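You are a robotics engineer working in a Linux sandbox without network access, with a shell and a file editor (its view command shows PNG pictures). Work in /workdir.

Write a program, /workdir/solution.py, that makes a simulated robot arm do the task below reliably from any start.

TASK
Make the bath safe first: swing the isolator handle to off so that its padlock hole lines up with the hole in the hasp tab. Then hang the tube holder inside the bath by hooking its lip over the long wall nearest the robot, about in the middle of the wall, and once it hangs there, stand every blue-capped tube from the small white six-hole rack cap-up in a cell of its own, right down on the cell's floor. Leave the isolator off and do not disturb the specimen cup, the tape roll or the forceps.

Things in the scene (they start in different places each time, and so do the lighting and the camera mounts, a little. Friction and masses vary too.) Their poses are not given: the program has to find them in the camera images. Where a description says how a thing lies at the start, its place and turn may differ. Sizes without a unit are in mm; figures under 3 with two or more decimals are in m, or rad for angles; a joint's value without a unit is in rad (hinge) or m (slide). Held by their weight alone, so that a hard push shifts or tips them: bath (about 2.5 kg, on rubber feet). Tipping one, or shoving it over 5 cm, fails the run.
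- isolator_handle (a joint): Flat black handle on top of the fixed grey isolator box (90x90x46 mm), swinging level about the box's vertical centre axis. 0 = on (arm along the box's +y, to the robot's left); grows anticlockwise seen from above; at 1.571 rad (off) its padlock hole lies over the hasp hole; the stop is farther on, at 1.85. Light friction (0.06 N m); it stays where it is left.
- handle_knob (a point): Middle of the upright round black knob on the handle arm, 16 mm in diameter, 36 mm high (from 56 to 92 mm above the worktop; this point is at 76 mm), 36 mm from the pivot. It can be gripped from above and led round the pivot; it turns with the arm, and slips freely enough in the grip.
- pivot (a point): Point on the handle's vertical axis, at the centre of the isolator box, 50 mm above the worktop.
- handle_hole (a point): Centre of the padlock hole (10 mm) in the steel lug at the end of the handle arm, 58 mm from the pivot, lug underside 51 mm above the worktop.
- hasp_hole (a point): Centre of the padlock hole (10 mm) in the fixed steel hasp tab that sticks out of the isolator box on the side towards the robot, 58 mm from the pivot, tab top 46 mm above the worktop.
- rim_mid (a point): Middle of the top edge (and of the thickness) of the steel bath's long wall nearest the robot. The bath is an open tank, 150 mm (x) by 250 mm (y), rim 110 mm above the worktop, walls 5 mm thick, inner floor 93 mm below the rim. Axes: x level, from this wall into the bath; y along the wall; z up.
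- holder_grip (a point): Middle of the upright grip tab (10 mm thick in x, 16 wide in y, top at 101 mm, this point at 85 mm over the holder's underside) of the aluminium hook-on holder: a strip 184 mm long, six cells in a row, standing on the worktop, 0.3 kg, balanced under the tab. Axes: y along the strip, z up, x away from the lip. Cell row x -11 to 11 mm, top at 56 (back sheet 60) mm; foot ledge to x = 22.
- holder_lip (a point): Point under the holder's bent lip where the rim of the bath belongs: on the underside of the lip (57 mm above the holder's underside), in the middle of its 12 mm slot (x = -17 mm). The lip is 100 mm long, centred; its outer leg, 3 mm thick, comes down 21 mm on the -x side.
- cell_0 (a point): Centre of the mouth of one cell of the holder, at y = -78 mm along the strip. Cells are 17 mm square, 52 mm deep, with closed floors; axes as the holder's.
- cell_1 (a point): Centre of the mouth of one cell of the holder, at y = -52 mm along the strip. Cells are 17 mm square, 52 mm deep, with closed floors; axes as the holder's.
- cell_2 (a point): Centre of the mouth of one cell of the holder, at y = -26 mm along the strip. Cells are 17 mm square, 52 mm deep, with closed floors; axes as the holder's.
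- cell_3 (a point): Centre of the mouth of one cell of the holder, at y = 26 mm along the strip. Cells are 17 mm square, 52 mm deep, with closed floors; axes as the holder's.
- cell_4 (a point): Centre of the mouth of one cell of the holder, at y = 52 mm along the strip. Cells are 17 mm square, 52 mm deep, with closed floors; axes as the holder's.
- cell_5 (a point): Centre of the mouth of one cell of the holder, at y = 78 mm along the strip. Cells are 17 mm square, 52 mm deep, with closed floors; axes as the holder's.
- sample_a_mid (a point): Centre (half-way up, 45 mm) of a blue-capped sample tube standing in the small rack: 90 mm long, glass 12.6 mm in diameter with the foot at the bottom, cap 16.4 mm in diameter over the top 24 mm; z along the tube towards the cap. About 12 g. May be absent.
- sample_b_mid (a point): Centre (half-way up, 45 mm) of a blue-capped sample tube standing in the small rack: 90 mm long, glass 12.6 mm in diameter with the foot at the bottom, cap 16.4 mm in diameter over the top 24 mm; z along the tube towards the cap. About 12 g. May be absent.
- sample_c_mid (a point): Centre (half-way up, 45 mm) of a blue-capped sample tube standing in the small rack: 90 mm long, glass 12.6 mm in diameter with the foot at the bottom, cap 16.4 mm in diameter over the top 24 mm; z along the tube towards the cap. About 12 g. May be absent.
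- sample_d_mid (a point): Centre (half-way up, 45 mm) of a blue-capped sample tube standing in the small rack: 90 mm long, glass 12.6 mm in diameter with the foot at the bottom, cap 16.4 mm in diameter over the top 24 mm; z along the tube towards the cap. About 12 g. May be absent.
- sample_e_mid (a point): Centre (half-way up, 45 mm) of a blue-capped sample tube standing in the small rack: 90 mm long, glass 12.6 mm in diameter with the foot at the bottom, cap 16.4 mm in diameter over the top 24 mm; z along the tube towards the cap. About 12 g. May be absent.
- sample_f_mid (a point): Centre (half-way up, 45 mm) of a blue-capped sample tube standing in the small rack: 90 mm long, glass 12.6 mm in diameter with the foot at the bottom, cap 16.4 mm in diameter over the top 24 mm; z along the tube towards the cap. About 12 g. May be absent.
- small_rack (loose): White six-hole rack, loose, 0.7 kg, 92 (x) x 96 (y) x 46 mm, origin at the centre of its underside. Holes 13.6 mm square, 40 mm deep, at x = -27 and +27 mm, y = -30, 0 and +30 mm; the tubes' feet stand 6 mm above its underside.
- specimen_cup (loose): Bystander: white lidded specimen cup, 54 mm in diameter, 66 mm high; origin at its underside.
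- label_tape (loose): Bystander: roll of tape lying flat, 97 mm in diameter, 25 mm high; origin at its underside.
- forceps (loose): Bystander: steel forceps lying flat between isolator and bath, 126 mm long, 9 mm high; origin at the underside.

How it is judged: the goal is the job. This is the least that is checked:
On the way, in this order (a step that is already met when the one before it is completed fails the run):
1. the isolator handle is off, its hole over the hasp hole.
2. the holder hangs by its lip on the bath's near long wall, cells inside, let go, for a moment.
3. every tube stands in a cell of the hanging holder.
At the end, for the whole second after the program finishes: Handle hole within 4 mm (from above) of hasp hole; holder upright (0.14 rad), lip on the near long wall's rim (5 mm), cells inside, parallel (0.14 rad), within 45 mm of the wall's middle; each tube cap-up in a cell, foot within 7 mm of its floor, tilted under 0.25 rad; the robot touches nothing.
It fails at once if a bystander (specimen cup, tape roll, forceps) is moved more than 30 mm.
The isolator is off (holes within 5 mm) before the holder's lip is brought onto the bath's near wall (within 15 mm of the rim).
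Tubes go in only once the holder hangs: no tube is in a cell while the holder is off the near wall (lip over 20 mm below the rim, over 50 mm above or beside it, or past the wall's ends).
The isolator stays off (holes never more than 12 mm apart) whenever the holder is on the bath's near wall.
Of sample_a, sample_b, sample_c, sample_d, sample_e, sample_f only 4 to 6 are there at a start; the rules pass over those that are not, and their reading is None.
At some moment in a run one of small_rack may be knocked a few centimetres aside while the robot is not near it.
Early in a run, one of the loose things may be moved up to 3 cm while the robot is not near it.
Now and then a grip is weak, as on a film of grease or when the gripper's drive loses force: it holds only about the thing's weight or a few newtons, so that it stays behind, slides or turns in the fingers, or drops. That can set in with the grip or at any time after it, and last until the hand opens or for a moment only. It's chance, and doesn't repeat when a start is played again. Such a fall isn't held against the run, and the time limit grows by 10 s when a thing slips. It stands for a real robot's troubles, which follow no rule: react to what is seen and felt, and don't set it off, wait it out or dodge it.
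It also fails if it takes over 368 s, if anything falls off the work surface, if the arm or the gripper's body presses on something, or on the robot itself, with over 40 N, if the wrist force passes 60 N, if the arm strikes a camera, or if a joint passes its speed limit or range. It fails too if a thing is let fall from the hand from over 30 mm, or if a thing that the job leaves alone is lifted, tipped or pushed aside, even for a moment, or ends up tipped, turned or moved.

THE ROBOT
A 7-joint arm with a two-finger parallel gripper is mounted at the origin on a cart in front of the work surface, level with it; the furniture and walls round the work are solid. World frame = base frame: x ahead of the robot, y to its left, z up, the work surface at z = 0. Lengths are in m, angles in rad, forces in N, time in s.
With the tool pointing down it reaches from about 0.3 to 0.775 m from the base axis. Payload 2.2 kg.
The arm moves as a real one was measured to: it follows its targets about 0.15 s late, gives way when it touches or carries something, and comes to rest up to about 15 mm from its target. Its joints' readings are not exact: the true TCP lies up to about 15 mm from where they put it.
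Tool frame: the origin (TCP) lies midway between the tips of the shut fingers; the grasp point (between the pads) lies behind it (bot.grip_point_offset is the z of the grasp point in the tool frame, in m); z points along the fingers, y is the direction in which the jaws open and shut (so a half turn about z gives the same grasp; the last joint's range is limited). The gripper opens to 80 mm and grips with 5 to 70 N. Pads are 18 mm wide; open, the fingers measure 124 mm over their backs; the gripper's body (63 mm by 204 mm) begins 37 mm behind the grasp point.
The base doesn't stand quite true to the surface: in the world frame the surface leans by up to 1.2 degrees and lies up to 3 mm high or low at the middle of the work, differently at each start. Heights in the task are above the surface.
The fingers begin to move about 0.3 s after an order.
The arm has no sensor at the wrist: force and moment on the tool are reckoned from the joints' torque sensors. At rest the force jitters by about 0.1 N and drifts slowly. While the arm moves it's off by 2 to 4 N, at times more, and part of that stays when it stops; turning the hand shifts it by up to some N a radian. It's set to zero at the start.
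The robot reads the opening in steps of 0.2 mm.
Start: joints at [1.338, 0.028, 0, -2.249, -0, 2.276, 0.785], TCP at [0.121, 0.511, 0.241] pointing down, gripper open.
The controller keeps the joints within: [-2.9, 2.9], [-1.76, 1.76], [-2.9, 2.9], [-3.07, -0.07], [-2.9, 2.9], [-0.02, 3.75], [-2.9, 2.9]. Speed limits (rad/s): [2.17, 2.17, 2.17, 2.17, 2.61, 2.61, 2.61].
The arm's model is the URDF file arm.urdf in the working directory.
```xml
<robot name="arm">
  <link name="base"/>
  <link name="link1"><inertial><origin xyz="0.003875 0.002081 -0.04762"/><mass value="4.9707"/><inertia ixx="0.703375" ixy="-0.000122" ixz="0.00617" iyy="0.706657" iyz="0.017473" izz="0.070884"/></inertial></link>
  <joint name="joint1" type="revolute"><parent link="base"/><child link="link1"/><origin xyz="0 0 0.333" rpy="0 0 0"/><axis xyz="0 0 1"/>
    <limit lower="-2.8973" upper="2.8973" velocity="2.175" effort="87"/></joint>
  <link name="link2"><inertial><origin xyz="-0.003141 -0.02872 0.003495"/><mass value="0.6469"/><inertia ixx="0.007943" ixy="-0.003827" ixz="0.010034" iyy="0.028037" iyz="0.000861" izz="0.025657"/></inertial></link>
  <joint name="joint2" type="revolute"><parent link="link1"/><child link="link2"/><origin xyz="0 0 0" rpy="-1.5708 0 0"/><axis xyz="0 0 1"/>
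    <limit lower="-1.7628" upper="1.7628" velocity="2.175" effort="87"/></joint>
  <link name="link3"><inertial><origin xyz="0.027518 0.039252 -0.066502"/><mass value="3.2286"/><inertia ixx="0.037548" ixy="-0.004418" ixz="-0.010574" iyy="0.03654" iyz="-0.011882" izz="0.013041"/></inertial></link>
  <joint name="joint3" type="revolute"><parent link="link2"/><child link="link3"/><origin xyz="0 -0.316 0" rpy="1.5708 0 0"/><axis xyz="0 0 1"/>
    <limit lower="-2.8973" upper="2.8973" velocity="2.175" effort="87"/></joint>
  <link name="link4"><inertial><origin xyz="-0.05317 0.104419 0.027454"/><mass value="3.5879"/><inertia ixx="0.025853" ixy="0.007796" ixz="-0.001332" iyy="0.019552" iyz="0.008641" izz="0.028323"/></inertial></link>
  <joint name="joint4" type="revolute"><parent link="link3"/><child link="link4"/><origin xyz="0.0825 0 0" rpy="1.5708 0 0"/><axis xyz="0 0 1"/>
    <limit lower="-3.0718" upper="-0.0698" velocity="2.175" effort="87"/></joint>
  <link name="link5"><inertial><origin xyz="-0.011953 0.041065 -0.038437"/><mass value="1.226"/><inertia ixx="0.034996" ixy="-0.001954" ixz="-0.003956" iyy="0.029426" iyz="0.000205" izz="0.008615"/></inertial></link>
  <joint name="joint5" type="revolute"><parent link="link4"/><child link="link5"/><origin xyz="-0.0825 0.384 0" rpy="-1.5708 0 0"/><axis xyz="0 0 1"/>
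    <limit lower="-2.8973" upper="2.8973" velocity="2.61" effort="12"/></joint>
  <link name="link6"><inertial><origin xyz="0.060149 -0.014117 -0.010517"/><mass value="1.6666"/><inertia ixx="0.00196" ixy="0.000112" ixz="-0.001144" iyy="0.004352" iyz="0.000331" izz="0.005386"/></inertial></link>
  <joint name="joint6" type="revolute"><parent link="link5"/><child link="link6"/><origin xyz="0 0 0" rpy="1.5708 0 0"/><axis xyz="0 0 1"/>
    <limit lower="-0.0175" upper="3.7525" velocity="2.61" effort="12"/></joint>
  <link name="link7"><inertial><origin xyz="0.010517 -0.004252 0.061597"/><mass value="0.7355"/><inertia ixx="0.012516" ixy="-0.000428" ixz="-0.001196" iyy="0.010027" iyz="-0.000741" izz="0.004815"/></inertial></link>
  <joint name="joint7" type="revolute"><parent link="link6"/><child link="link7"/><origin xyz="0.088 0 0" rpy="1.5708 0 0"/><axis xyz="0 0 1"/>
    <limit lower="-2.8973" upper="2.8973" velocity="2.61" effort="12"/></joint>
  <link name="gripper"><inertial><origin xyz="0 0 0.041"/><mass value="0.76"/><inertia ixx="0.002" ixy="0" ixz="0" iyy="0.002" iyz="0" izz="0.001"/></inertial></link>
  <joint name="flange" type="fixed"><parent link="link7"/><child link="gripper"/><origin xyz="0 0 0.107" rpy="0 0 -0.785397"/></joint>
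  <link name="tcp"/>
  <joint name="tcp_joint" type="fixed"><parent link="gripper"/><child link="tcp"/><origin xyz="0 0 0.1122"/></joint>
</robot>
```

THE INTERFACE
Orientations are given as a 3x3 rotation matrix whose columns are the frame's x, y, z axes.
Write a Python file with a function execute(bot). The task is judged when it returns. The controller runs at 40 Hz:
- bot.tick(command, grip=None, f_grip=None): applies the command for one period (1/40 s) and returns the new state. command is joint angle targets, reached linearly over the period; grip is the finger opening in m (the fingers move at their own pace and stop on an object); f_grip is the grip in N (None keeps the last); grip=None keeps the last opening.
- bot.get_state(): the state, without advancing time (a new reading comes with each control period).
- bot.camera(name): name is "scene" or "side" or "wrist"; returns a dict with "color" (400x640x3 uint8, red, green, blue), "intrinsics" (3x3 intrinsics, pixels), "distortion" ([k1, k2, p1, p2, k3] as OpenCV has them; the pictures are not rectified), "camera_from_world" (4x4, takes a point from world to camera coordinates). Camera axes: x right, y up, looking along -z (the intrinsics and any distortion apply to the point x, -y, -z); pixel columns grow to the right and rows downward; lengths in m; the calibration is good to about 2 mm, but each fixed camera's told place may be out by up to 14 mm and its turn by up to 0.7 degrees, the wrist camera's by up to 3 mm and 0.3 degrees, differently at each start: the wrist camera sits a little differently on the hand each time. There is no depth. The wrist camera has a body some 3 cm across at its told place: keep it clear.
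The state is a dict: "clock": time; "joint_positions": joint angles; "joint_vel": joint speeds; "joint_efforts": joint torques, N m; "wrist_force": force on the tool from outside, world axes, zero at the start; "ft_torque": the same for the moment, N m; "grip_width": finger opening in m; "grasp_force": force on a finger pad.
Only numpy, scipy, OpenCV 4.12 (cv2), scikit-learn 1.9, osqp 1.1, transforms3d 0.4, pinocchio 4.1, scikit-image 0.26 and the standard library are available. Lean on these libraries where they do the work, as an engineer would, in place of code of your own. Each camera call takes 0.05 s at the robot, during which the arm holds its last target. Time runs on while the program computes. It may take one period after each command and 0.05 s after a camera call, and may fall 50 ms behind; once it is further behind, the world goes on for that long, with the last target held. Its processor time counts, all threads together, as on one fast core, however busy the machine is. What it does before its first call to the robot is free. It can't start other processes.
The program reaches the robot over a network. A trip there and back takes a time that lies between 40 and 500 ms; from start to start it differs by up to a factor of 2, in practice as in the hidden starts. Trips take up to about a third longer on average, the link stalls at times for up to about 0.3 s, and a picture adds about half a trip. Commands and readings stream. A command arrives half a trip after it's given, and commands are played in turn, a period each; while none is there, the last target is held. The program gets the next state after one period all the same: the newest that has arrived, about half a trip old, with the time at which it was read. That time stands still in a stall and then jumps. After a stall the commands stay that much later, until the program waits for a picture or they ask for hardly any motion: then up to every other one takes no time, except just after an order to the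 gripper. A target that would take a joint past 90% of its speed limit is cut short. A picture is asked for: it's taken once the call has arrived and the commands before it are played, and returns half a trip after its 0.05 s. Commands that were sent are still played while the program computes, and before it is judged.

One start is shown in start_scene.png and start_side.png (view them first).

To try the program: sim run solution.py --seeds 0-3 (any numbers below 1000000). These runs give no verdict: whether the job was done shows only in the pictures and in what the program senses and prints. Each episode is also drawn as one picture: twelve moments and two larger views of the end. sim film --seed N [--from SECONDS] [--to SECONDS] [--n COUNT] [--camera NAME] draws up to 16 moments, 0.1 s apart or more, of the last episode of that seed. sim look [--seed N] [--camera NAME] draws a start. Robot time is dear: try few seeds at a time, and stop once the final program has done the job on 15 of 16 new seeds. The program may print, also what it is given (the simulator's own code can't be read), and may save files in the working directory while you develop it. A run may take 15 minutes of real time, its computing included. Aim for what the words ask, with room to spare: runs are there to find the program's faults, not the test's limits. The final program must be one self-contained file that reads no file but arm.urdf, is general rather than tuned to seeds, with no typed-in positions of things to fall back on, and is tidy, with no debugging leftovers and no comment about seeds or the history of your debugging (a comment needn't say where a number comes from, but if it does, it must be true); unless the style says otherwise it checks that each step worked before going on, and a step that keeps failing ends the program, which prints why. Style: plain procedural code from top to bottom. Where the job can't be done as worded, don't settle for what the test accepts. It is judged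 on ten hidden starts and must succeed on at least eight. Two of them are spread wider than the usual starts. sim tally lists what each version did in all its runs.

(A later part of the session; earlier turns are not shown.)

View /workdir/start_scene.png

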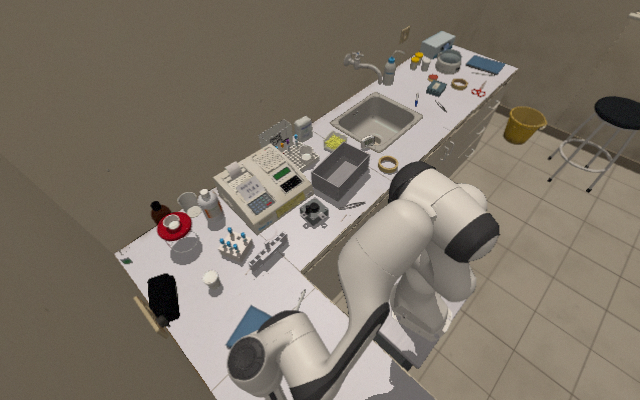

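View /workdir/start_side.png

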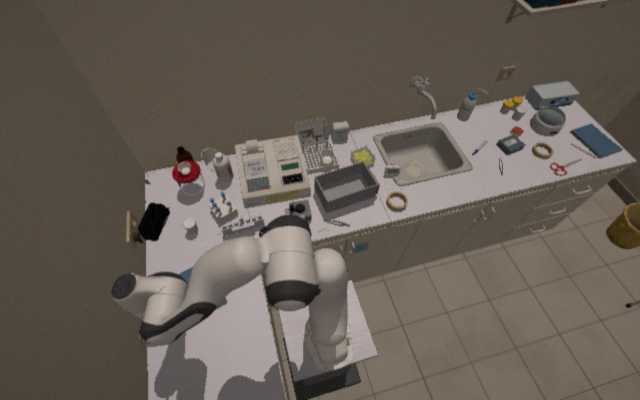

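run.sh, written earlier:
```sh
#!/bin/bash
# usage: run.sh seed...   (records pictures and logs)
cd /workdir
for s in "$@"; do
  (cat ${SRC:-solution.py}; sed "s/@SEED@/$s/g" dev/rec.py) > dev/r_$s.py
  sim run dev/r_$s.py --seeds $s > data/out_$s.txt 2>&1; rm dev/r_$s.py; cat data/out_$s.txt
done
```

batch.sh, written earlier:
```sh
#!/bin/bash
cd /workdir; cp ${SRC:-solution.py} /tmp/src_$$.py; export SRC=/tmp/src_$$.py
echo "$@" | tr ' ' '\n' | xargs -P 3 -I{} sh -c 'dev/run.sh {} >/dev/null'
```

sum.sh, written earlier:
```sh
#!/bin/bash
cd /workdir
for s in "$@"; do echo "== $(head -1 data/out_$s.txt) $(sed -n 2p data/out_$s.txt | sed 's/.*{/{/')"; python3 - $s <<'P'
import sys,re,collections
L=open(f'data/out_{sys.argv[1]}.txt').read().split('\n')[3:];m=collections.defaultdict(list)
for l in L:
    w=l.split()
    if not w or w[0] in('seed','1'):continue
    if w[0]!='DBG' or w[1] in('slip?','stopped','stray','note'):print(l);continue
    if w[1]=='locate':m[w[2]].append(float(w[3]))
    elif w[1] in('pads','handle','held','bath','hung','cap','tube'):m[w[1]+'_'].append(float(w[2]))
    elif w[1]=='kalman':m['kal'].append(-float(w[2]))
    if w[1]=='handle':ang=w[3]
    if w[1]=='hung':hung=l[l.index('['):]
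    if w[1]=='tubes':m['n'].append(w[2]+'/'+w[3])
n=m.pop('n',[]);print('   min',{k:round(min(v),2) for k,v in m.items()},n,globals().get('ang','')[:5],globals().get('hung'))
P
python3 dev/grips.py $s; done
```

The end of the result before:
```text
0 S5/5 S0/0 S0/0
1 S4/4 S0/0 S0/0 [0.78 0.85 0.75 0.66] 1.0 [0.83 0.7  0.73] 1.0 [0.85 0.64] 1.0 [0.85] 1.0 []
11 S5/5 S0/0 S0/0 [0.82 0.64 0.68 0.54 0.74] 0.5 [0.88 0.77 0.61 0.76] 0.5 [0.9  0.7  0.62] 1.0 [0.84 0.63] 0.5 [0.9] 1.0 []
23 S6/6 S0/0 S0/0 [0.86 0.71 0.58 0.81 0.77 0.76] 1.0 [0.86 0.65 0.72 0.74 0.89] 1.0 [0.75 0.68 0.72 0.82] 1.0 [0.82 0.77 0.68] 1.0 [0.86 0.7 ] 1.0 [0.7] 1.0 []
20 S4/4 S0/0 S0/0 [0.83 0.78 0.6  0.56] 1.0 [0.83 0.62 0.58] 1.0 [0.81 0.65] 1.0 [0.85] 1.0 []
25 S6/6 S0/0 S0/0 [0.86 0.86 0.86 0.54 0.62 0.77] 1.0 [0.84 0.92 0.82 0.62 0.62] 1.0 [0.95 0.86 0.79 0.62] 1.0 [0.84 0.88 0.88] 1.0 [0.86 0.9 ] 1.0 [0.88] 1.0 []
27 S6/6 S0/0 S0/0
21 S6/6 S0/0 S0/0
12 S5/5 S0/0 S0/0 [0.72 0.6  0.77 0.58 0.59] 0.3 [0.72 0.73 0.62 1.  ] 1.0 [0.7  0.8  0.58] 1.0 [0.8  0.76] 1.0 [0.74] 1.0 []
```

```bash
cd /workdir; python3 - <<'E'
s=open('dev/rec.py').read()
s=s.replace('''        st=s.b.tick(c,**k);''','''        if k.get('grip')==0: s.n+=1;s.t=len(s.log)
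        if s.n in _DROPS and not k:
            d=len(s.log)-s.t-int(_DROPS[s.n]*40)
            if d==0:k=dict(grip=s.log[-1][1]['grip_width']+.006)
            if d==10:k=dict(grip=1e-5)
        st=s.b.tick(c,**k);''').replace("s.log=[];","s.log=[];s.n=0;").replace("_inner=execute;","_DROPS=@DROPS@\n_inner=execute;")
s=s.replace("    except Exception: print(_tb.format_exc())\n","    except Exception: print(_tb.format_exc())\n")
open('dev/rec.py','w').write(s)
s=open('dev/run.sh').read()
s=s.replace('sed "s/@SEED@/$s/g"','sed -e "s/@SEED@/$s/g" -e "s/@DROPS@/{$DROPS}/"');open('dev/run.sh','w').write(s)
s=open('solution.py').read()
s=s.replace('''        print("DBG belief"''','''        for y in (0.32, 0.02, -0.28):
            travel(r, hand((0.44, y, 0.33), 0, 0.35), .3);look(r)
        print("DBG belief"''');open('/tmp/drop.py','w').write(s)
E
(SRC=/tmp/drop.py DROPS="3:2.9,4:3.9,5:4.4,6:4.9,7:5.4,8:6.6" dev/run.sh 6 >/dev/null) & dev/batch.sh 21 27; wait; dev/sum.sh 21 27 6
```

```text
== seed 21: ran (185.3 s, 5.08 s of it while the program computed) {'wrist_N': 4.0, 'joint_speed': 0.45}
    DBG note cluster 6 [0.57 0.31]
    DBG slip? 0.58172554 0.625986
   min {'pads_': 0.9, 'kal': -8.7, 'isolator': 0.77, 'handle_': 0.65, 'bath': 0.94, 'holder': 0.85, 'held_': 0.77, 'bath_': 0.92, 'hung_': 0.78, 'cap_': 0.56, 'tube_': 0.58} ['6/0', '5/1', '4/2', '3/3', '2/4', '1/5', '0/6'] 1.581 [  3.42   0.59   0.59   0.   124.35  -0.13]
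21 16s:F20.0-20.0/w15.5-15.5 29s:F20.0-20.0/w15.5-15.5 48s:F60.0-60.0/w9.6-9.6 70s:F25.0-25.0/w15.7-15.7 91s:F25.0-25.0/w15.7-15.7 111s:F25.0-25.0/w15.7-15.7 130s:F25.0-25.0/w15.7-15.7 150s:F25.0-25.0/w15.7-15.7 169s:F25.0-25.0/w15.7-15.7
== seed 27: ran (191.15 s, 5.08 s of it while the program computed) {'wrist_N': 4.43, 'joint_speed': 0.49}
    DBG note cluster 6 [0.62 0.27]
   min {'pads_': 0.78, 'kal': -9.2, 'isolator': 0.81, 'handle_': 0.73, 'bath': 0.97, 'holder': 0.84, 'held_': 0.67, 'bath_': 0.88, 'hung_': 0.72, 'cap_': 0.54, 'tube_': 0.7} ['6/0', '5/1', '4/2', '3/3', '2/4', '1/5', '0/6'] 1.583 [  3.61   0.55   0.33   2.13 123.63   2.1 ]
27 17s:F20.0-20.0/w15.5-15.5 31s:F20.0-20.0/w15.5-15.5 49s:F60.0-60.0/w9.6-9.6 73s:F25.0-25.0/w15.7-15.7 94s:F25.0-25.0/w15.7-15.7 115s:F25.0-25.0/w15.7-15.7 135s:F25.0-25.0/w15.7-15.7 155s:F25.0-25.0/w15.7-15.7 175s:F25.0-25.0/w15.7-15.7
== seed 6: ran (55.21 s, 2.88 s of it while the program computed) {'wrist_N': 4.5, 'joint_speed': 0.45}
    DBG note cluster 6 [0.62 0.3 ]
    Stopped: holder lost
   min {'pads_': 0.78, 'kal': -7.2, 'isolator': 0.8, 'handle_': 0.69, 'bath': 0.97, 'holder': 0.8, 'held_': 0.82} [] 1.575 None
6 16s:F20.0-20.0/w15.5-15.5 30s:F20.0-20.0/w15.5-15.5 48s:F60.0-60.0/w9.6-9.6
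```

```bash
cd /workdir; grep -e handle -e arc data/out_{21,27,6}.txt; cat > /tmp/t.py <<'E'
import sys; sys.path.insert(0,'dev')
from ov import *
ims=[]
for s in (21,27,6):
    log,pics,fits=load(s)
    for n in (6,7):
        v=view_of(pics[n]);fs=[f for f in fits if f['n']==n and f['shape']=='HANDLE'];F=max(fs,key=lambda f:f['score']);v.camera,v.tool=F['camera'],F['tool'];I=F['others'][0][1]
        ims.append(overlay(v,[(HANDLE,F['pose'],[(ISOLATOR,I)],0),(ISOLATOR,I,[(HANDLE,F['pose'])],0)],txt=f'{s} {n} %.3f'%yaw_of(inv(I)@F['pose']),f=3,pad=6))
sheet(ims,'/tmp/a.png',1920)
E
python3 /tmp/t.py; sim film --seed 6 --from 50.5 --to 55 --n 8 --camera scene
```

View /tmp/a.png

```text
data/out_21.txt:    DBG handle 0.6544521 0.3320595513374793 11.3917
data/out_21.txt:    DBG arc end [ 0.78  0.48  0.25 -3.42 -2.83 -5.59]
data/out_21.txt:    DBG handle 0.74308294 1.6032429297797246 24.2167
data/out_21.txt:    DBG arc end [ 0.11 -0.08 -0.21 -0.88 -0.64  2.24]
data/out_21.txt:    DBG handle 0.72871166 1.5815638627028548 36.0333
data/out_27.txt:    DBG handle 0.93806404 0.09474307339601318 13.0083
data/out_27.txt:    DBG arc end [ 0.59  0.62  0.47 -1.86 -3.83 -6.82]
data/out_27.txt:    DBG handle 0.7435701 1.5992659873999546 26.55
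data/out_27.txt:    DBG arc end [ 0.28  0.2  -0.23 -0.9  -0.7   1.98]
data/out_27.txt:    DBG handle 0.730224 1.583593462287724 38.5583
data/out_6.txt:    DBG handle 0.88573176 0.2288088612357091 11.6
data/out_6.txt:    DBG arc end [ 0.45  0.85  0.33 -1.58 -4.37 -7.17]
data/out_6.txt:    DBG handle 0.693098 1.5985171212106544 24.6833
data/out_6.txt:    DBG arc end [ 0.2   0.3  -0.24 -0.98 -1.57  2.17]
data/out_6.txt:    DBG handle 0.6923288 1.575647547235224 36.475
picture: /workdir/pics/part_0_6.png
```

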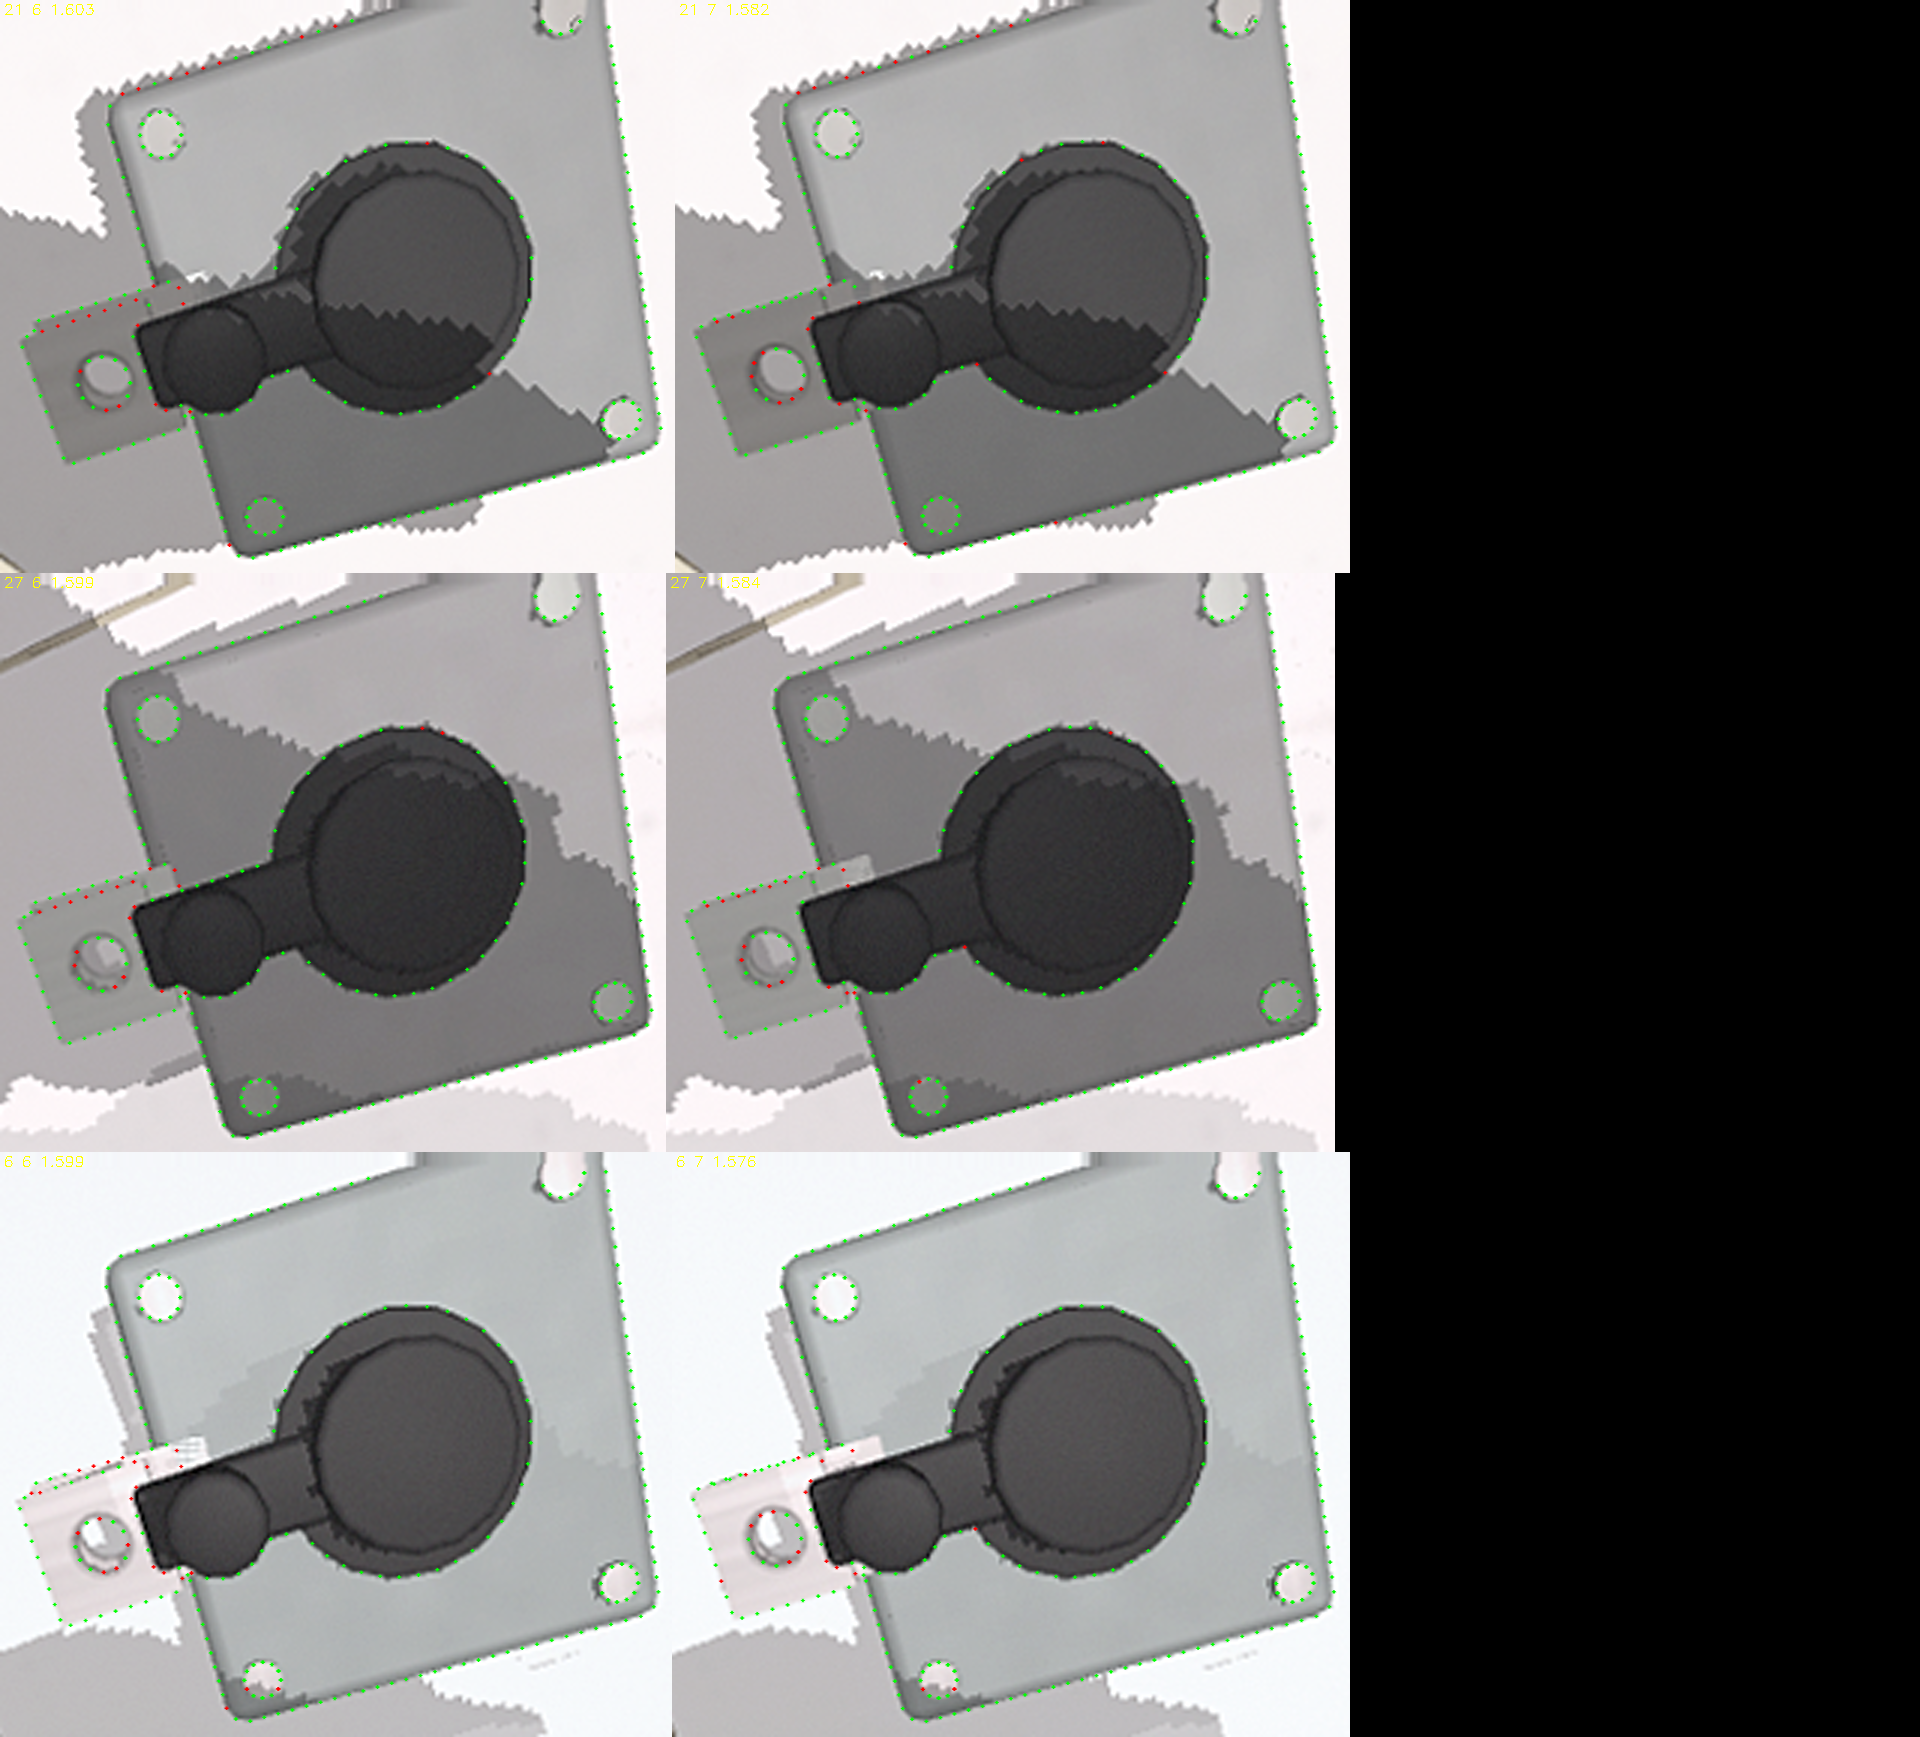

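View /workdir/pics/part_0_6.png

```bash
cd /workdir; python3 - <<'E'
s=open('dev/rec.py').read()
s=s.replace("if k.get('grip')==0: s.n+=1;s.t=len(s.log)","if k.get('grip')==0: f=k['f_grip'];s.cnt[f]=s.cnt.get(f,0)+1;s.n={20:'k',60:'h',25:'t'}.get(f,'x')+str(s.cnt[f]);s.t=len(s.log)").replace("s.n=0;","s.n=0;s.cnt={};")
open('dev/rec.py','w').write(s)
E
(SRC=/tmp/drop.py DROPS="'t1':2.9,'t2':3.9,'t3':4.4,'t4':4.9,'t5':5.4,'t6':6.6" dev/run.sh 6 >/dev/null) & (SRC=/tmp/drop.py DROPS="'t1':2.2,'t2':3.5,'t3':4.15,'t4':4.65,'t5':5.15,'t6':5.8" dev/run.sh 17 >/dev/null); wait; dev/sum.sh 6 17; cat > /tmp/t.py <<'E'
import sys; sys.path.insert(0,'dev')
from ov import *
ims=[]
for s in (6,17):
    log,pics,fits=load(s)
    ims+=[(p['color'][...,::-1]*1.4).clip(0,255).astype(np.uint8) for p in pics[-3:]]
    w=np.array([l[1]['grip_width'] for l in log])
    for i in np.flatnonzero((w[1:]>.017)&(w[:-1]<.017)&(w[:-1]>.014)):print(s,round(log[i][1]['clock'],1),fk(log[i][1]['joint_positions'])[:3,3])
sheet(ims,'/tmp/a.png',1920)
E
python3 /tmp/t.py
```

View /tmp/a.png

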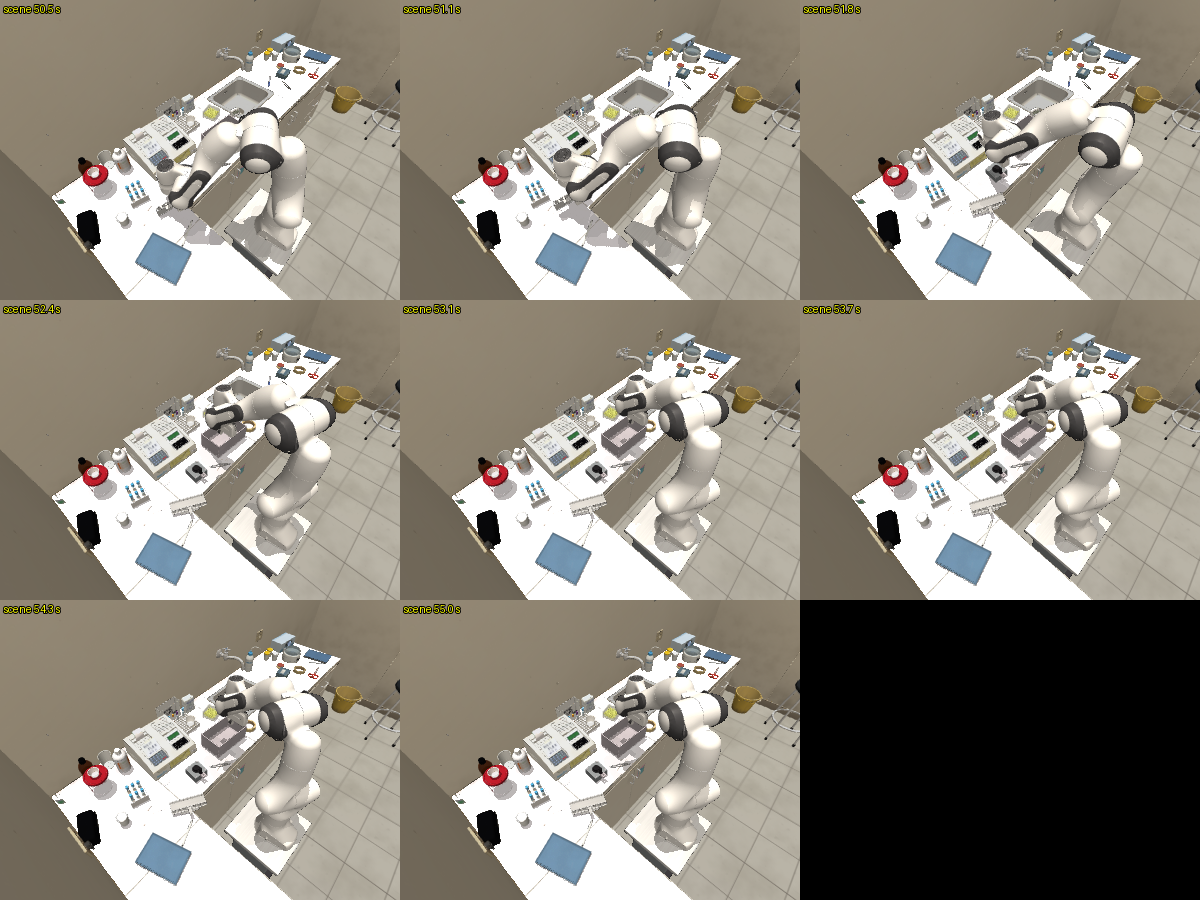

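```text
== seed 6: ran (159.9 s, 4.47 s of it while the program computed) {'wrist_N': 9.09, 'joint_speed': 0.48}
    DBG note cluster 6 [0.62 0.3 ]
    DBG slip? 0.56779146 0.5728268
    DBG slip? 0.58901966 0.5345563
   min {'pads_': 0.78, 'kal': -11.3, 'isolator': 0.81, 'handle_': 0.67, 'bath': 0.98, 'holder': 0.8, 'held_': 0.72, 'bath_': 0.72, 'hung_': 0.92, 'cap_': 0.67, 'tube_': 0.57} ['4/0', '5/0', '4/0', '3/0', '2/0', '1/0', '0/0'] 1.594 [  3.37  -1.04   0.25  -0.52 119.12   0.87]
6 17s:F20.0-20.0/w15.5-15.5 37s:F60.0-60.0/w9.6-9.6 60s:F25.0-25.0/w15.7-15.7 76s:F25.0-25.0/w15.7-15.7 92s:F25.0-25.0/w15.7-15.7 107s:F25.0-25.0/w15.7-15.7 123s:F0.9-25.0/w15.7-16.2 138s:F25.0-25.1/w15.7-15.7
== seed 17: ran (168.25 s, 3.78 s of it while the program computed) {'wrist_N': 8.29, 'joint_speed': 0.45}
    DBG note cluster 6 [0.62 0.3 ]
    Stopped: the holder is no longer to be seen on the bath's wall
   min {'pads_': 0.78, 'kal': -6.2, 'isolator': 0.78, 'handle_': 0.7, 'bath': 0.94, 'holder': 0.79, 'held_': 0.67, 'bath_': 0.87, 'hung_': 0.29, 'cap_': 0.07, 'tube_': 0.64} ['6/0', '6/0', '6/0', '6/0', '5/0', '4/0', '3/0', '2/0', '1/0'] 1.592 [  4.57   0.98   0.39  -1.2  113.98 -33.4 ]
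17 16s:F20.0-20.0/w15.5-15.5 38s:F60.0-60.0/w9.6-9.6 62s:F25.0-25.0/w15.7-15.7 71s:F25.0-25.0/w15.7-15.7 97s:F25.0-25.0/w15.7-15.7 113s:F25.0-25.0/w15.7-15.7 128s:F25.0-25.0/w15.7-15.7 144s:F25.0-25.0/w15.7-15.7 159s:F25.0-25.0/w15.7-15.7
6 21.0 [0.44 0.02 0.08]
6 49.5 [ 0.46 -0.28  0.13]
6 63.9 [0.59 0.34 0.16]
6 68.3 [ 0.47 -0.36  0.2 ]
6 80.7 [0.62 0.21 0.26]
6 84.3 [ 0.47 -0.36  0.2 ]
6 96.7 [ 0.53 -0.05  0.26]
6 99.7 [ 0.47 -0.36  0.2 ]
6 112.9 [ 0.5  -0.24  0.26]
6 115.3 [ 0.47 -0.36  0.2 ]
6 128.6 [ 0.47 -0.36  0.24]
6 130.4 [ 0.47 -0.36  0.2 ]
6 145.2 [ 0.47 -0.36  0.2 ]
6 145.8 [ 0.47 -0.36  0.2 ]
17 20.6 [0.45 0.03 0.08]
17 50.3 [ 0.53 -0.3   0.13]
17 64.0 [0.56 0.3  0.14]
17 64.9 [0.56 0.3  0.14]
17 75.5 [0.56 0.29 0.25]
17 79.5 [ 0.54 -0.38  0.2 ]
17 101.8 [0.59 0.08 0.26]
17 105.2 [ 0.54 -0.38  0.2 ]
17 117.9 [ 0.54 -0.17  0.26]
17 120.7 [ 0.54 -0.38  0.2 ]
17 134.1 [ 0.54 -0.36  0.26]
17 136.2 [ 0.54 -0.38  0.2 ]
17 150.1 [ 0.54 -0.38  0.2 ]
17 151.7 [ 0.54 -0.38  0.2 ]
```

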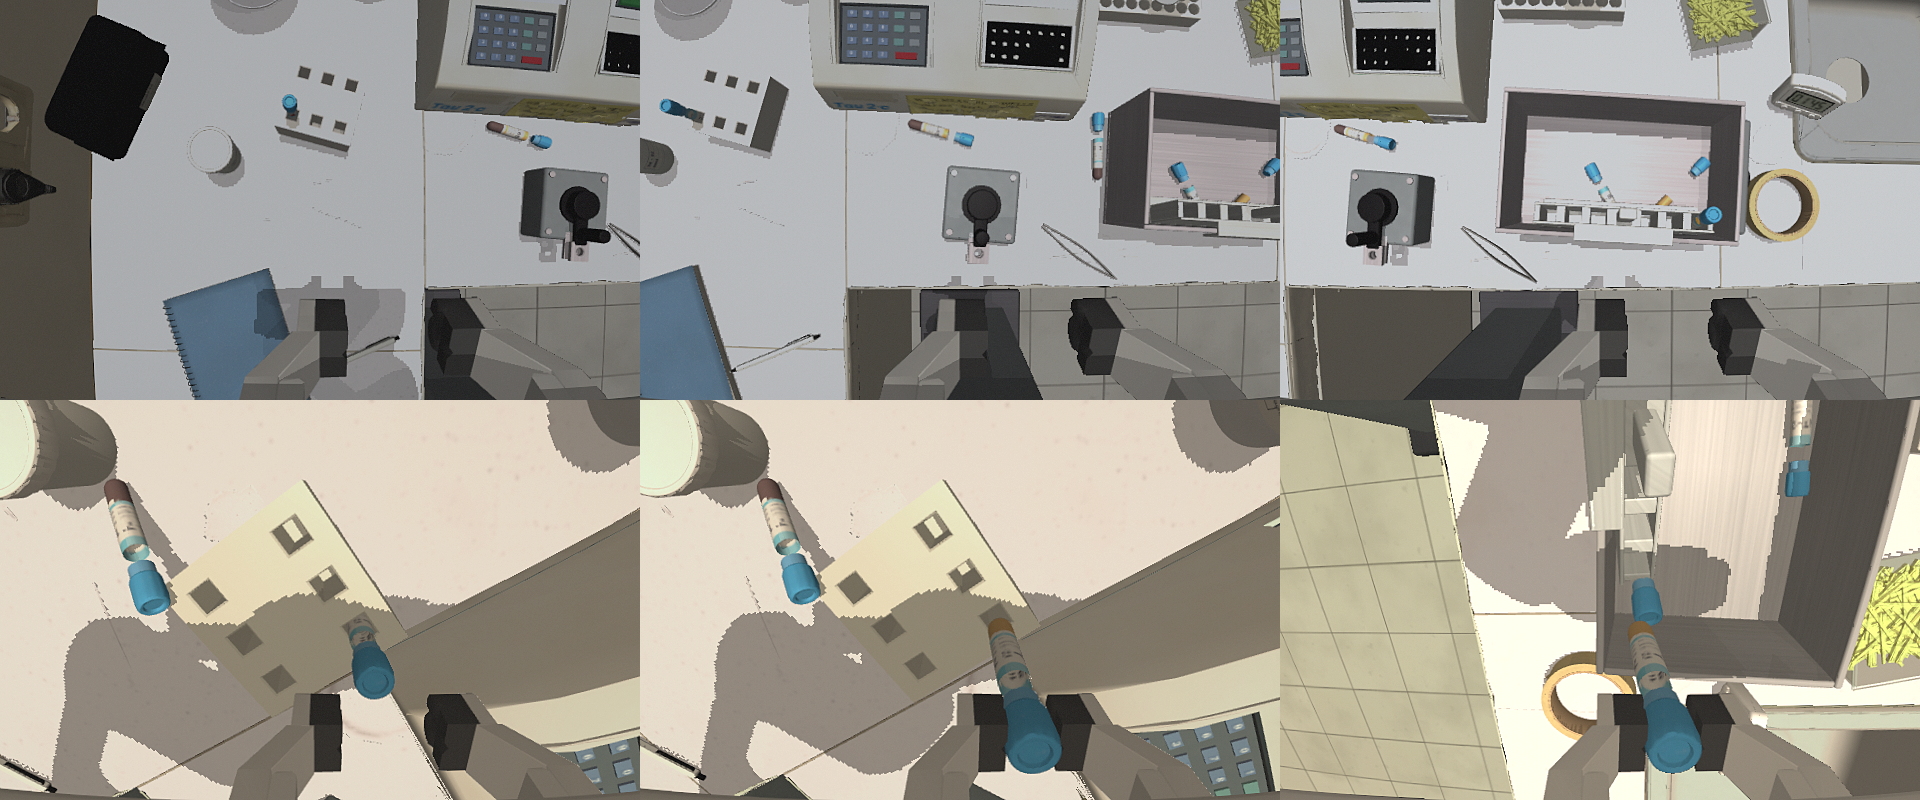

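```bash
cd /workdir; grep -e "DBG cap" data/out_6.txt data/out_17.txt; cat > /tmp/t.py <<'E'
import sys; sys.path.insert(0,'dev')
from ov import *
ims=[]
for s,ks in ((6,(0,1,6)),(17,(1,2))):
    log,pics,fits=load(s);N=[n for n,p in enumerate(pics) if 'tubes_in_rack' in p['stack']]
    for k in ks:
        n=N[k];v=view_of(pics[n]);fs=[f for f in fits if f['n']==n]
        if fs: ims.append(overlay(v,[(CAP,F['pose'],[(CAP,T) for _,T in F['others']],'tint') for F in fs],txt=f'{s} {n}',crop=(230,0,450,220)))
        else: ims.append(pics[n]['color'][...,::-1])
    if s==17: ims.append(pics[N[1]+1]['color'][...,::-1]);ims.append(pics[N[2]+1]['color'][...,::-1])
sheet(ims,'/tmp/a.png',2000)
for s in (1,20,6):
    log,pics,fits=load(s);t0=0;last=0
    for l in log:
        if l[2].get('grip')==0:t0=l[1]['clock'];F=l[2]['f_grip']
        if l[2].get('grip',0)>0:t0=0
        f=l[1]['grasp_force']
        if t0 and abs(f-last)>2 and l[1]['clock']>t0+1.1:print(s,round(t0),round(l[1]['clock']-t0,2),round(f,2))
        last=f
E
python3 /tmp/t.py
```

View /tmp/a.png

```text
data/out_6.txt:    DBG caps [0.58 0.79 0.63 0.83] [5.92 5.93 5.88 5.81]
data/out_6.txt:    DBG cap 0.6910054 [ 1.59 -1.38 -0.14] 0.9999999999999996
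data/out_6.txt:    DBG caps [0.65 0.72 0.73 0.68 0.82] [5.79 5.96 5.88 5.93 5.99]
data/out_6.txt:    DBG cap 0.7733496 [ 0.66 -1.35 -0.47] 0.9999999999999996
data/out_6.txt:    DBG caps [0.81 0.75 0.7  0.63] [6.04 5.95 5.97 5.89]
data/out_6.txt:    DBG cap 0.71509415 [ 0.18 -0.53 -0.43] 0.9999999999999996
data/out_6.txt:    DBG caps [0.69 0.78 0.68] [5.9  5.97 5.95]
data/out_6.txt:    DBG cap 0.7396249 [ 0.85 -1.08 -0.3 ] 0.9999999999999996
data/out_6.txt:    DBG caps [0.79 0.61] [5.99 5.9 ]
data/out_6.txt:    DBG cap 0.67444664 [ 0.12 -0.57 -0.33] 0.9999999999999996
data/out_6.txt:    DBG caps [0.77] [5.92]
data/out_6.txt:    DBG cap 0.8195717 [ 0.71 -1.3  -0.45] 0.9999999999999996
data/out_6.txt:    DBG caps [] []
data/out_17.txt:    DBG caps [0.83 0.74 0.57 0.67 0.61 0.72] [5.63 5.75 5.8  5.88 5.88 5.86]
data/out_17.txt:    DBG cap 0.8212395 [ 0.2  -0.15 -0.48] 1.0999999999999996
data/out_17.txt:    DBG caps [0.75 0.71 0.59 0.75 0.62 0.63] [5.95 5.98 5.9  5.97 5.87 5.89]
data/out_17.txt:    DBG cap 0.84784245 [-0.5  -1.65 -0.36] 1.0999999999999996
data/out_17.txt:    DBG caps [0.59 0.75 0.63 0.71 0.7  0.46] [5.89 5.98 5.86 5.93 5.9  6.06]
data/out_17.txt:    DBG cap 0.06898819 [-0.07 -0.45  0.03] 0.9999999999999996
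data/out_17.txt:    DBG caps [0.77 0.58 0.71 0.78 0.65 0.43] [6.01 5.85 5.95 5.92 5.88 6.05]
data/out_17.txt:    DBG cap 0.06737773 [-0.14 -0.61  0.04] 0.9999999999999996
data/out_17.txt:    DBG caps [0.77 0.62 0.75 0.73 0.65 0.35] [6.   5.84 5.98 5.94 5.88 6.04]
data/out_17.txt:    DBG cap 0.79956263 [ 0.58 -0.76 -0.43] 1.1999999999999997
data/out_17.txt:    DBG caps [0.82 0.72 0.69 0.81] [6.   5.96 5.92 5.93]
data/out_17.txt:    DBG cap 0.8196352 [ 0.03 -0.51 -0.44] 1.1999999999999997
data/out_17.txt:    DBG caps [0.74 0.56 0.75] [5.89 5.88 5.95]
data/out_17.txt:    DBG cap 0.7281468 [-0.33 -0.64 -0.36] 0.9999999999999996
data/out_17.txt:    DBG caps [0.71 0.63] [5.86 5.91]
data/out_17.txt:    DBG cap 0.7570042 [ 0.65 -0.61 -0.37] 1.1999999999999997
data/out_17.txt:    DBG caps [0.85] [5.89]
data/out_17.txt:    DBG cap 0.7876603 [-0.01 -1.01 -0.33] 0.9999999999999996
20 63 4.07 10.51
20 63 4.09 4.42
20 63 4.12 1.87
20 63 4.22 25.01
6 123 2.88 14.02
6 123 2.91 5.9
6 123 2.94 1.87
6 123 3.01 25.02
```

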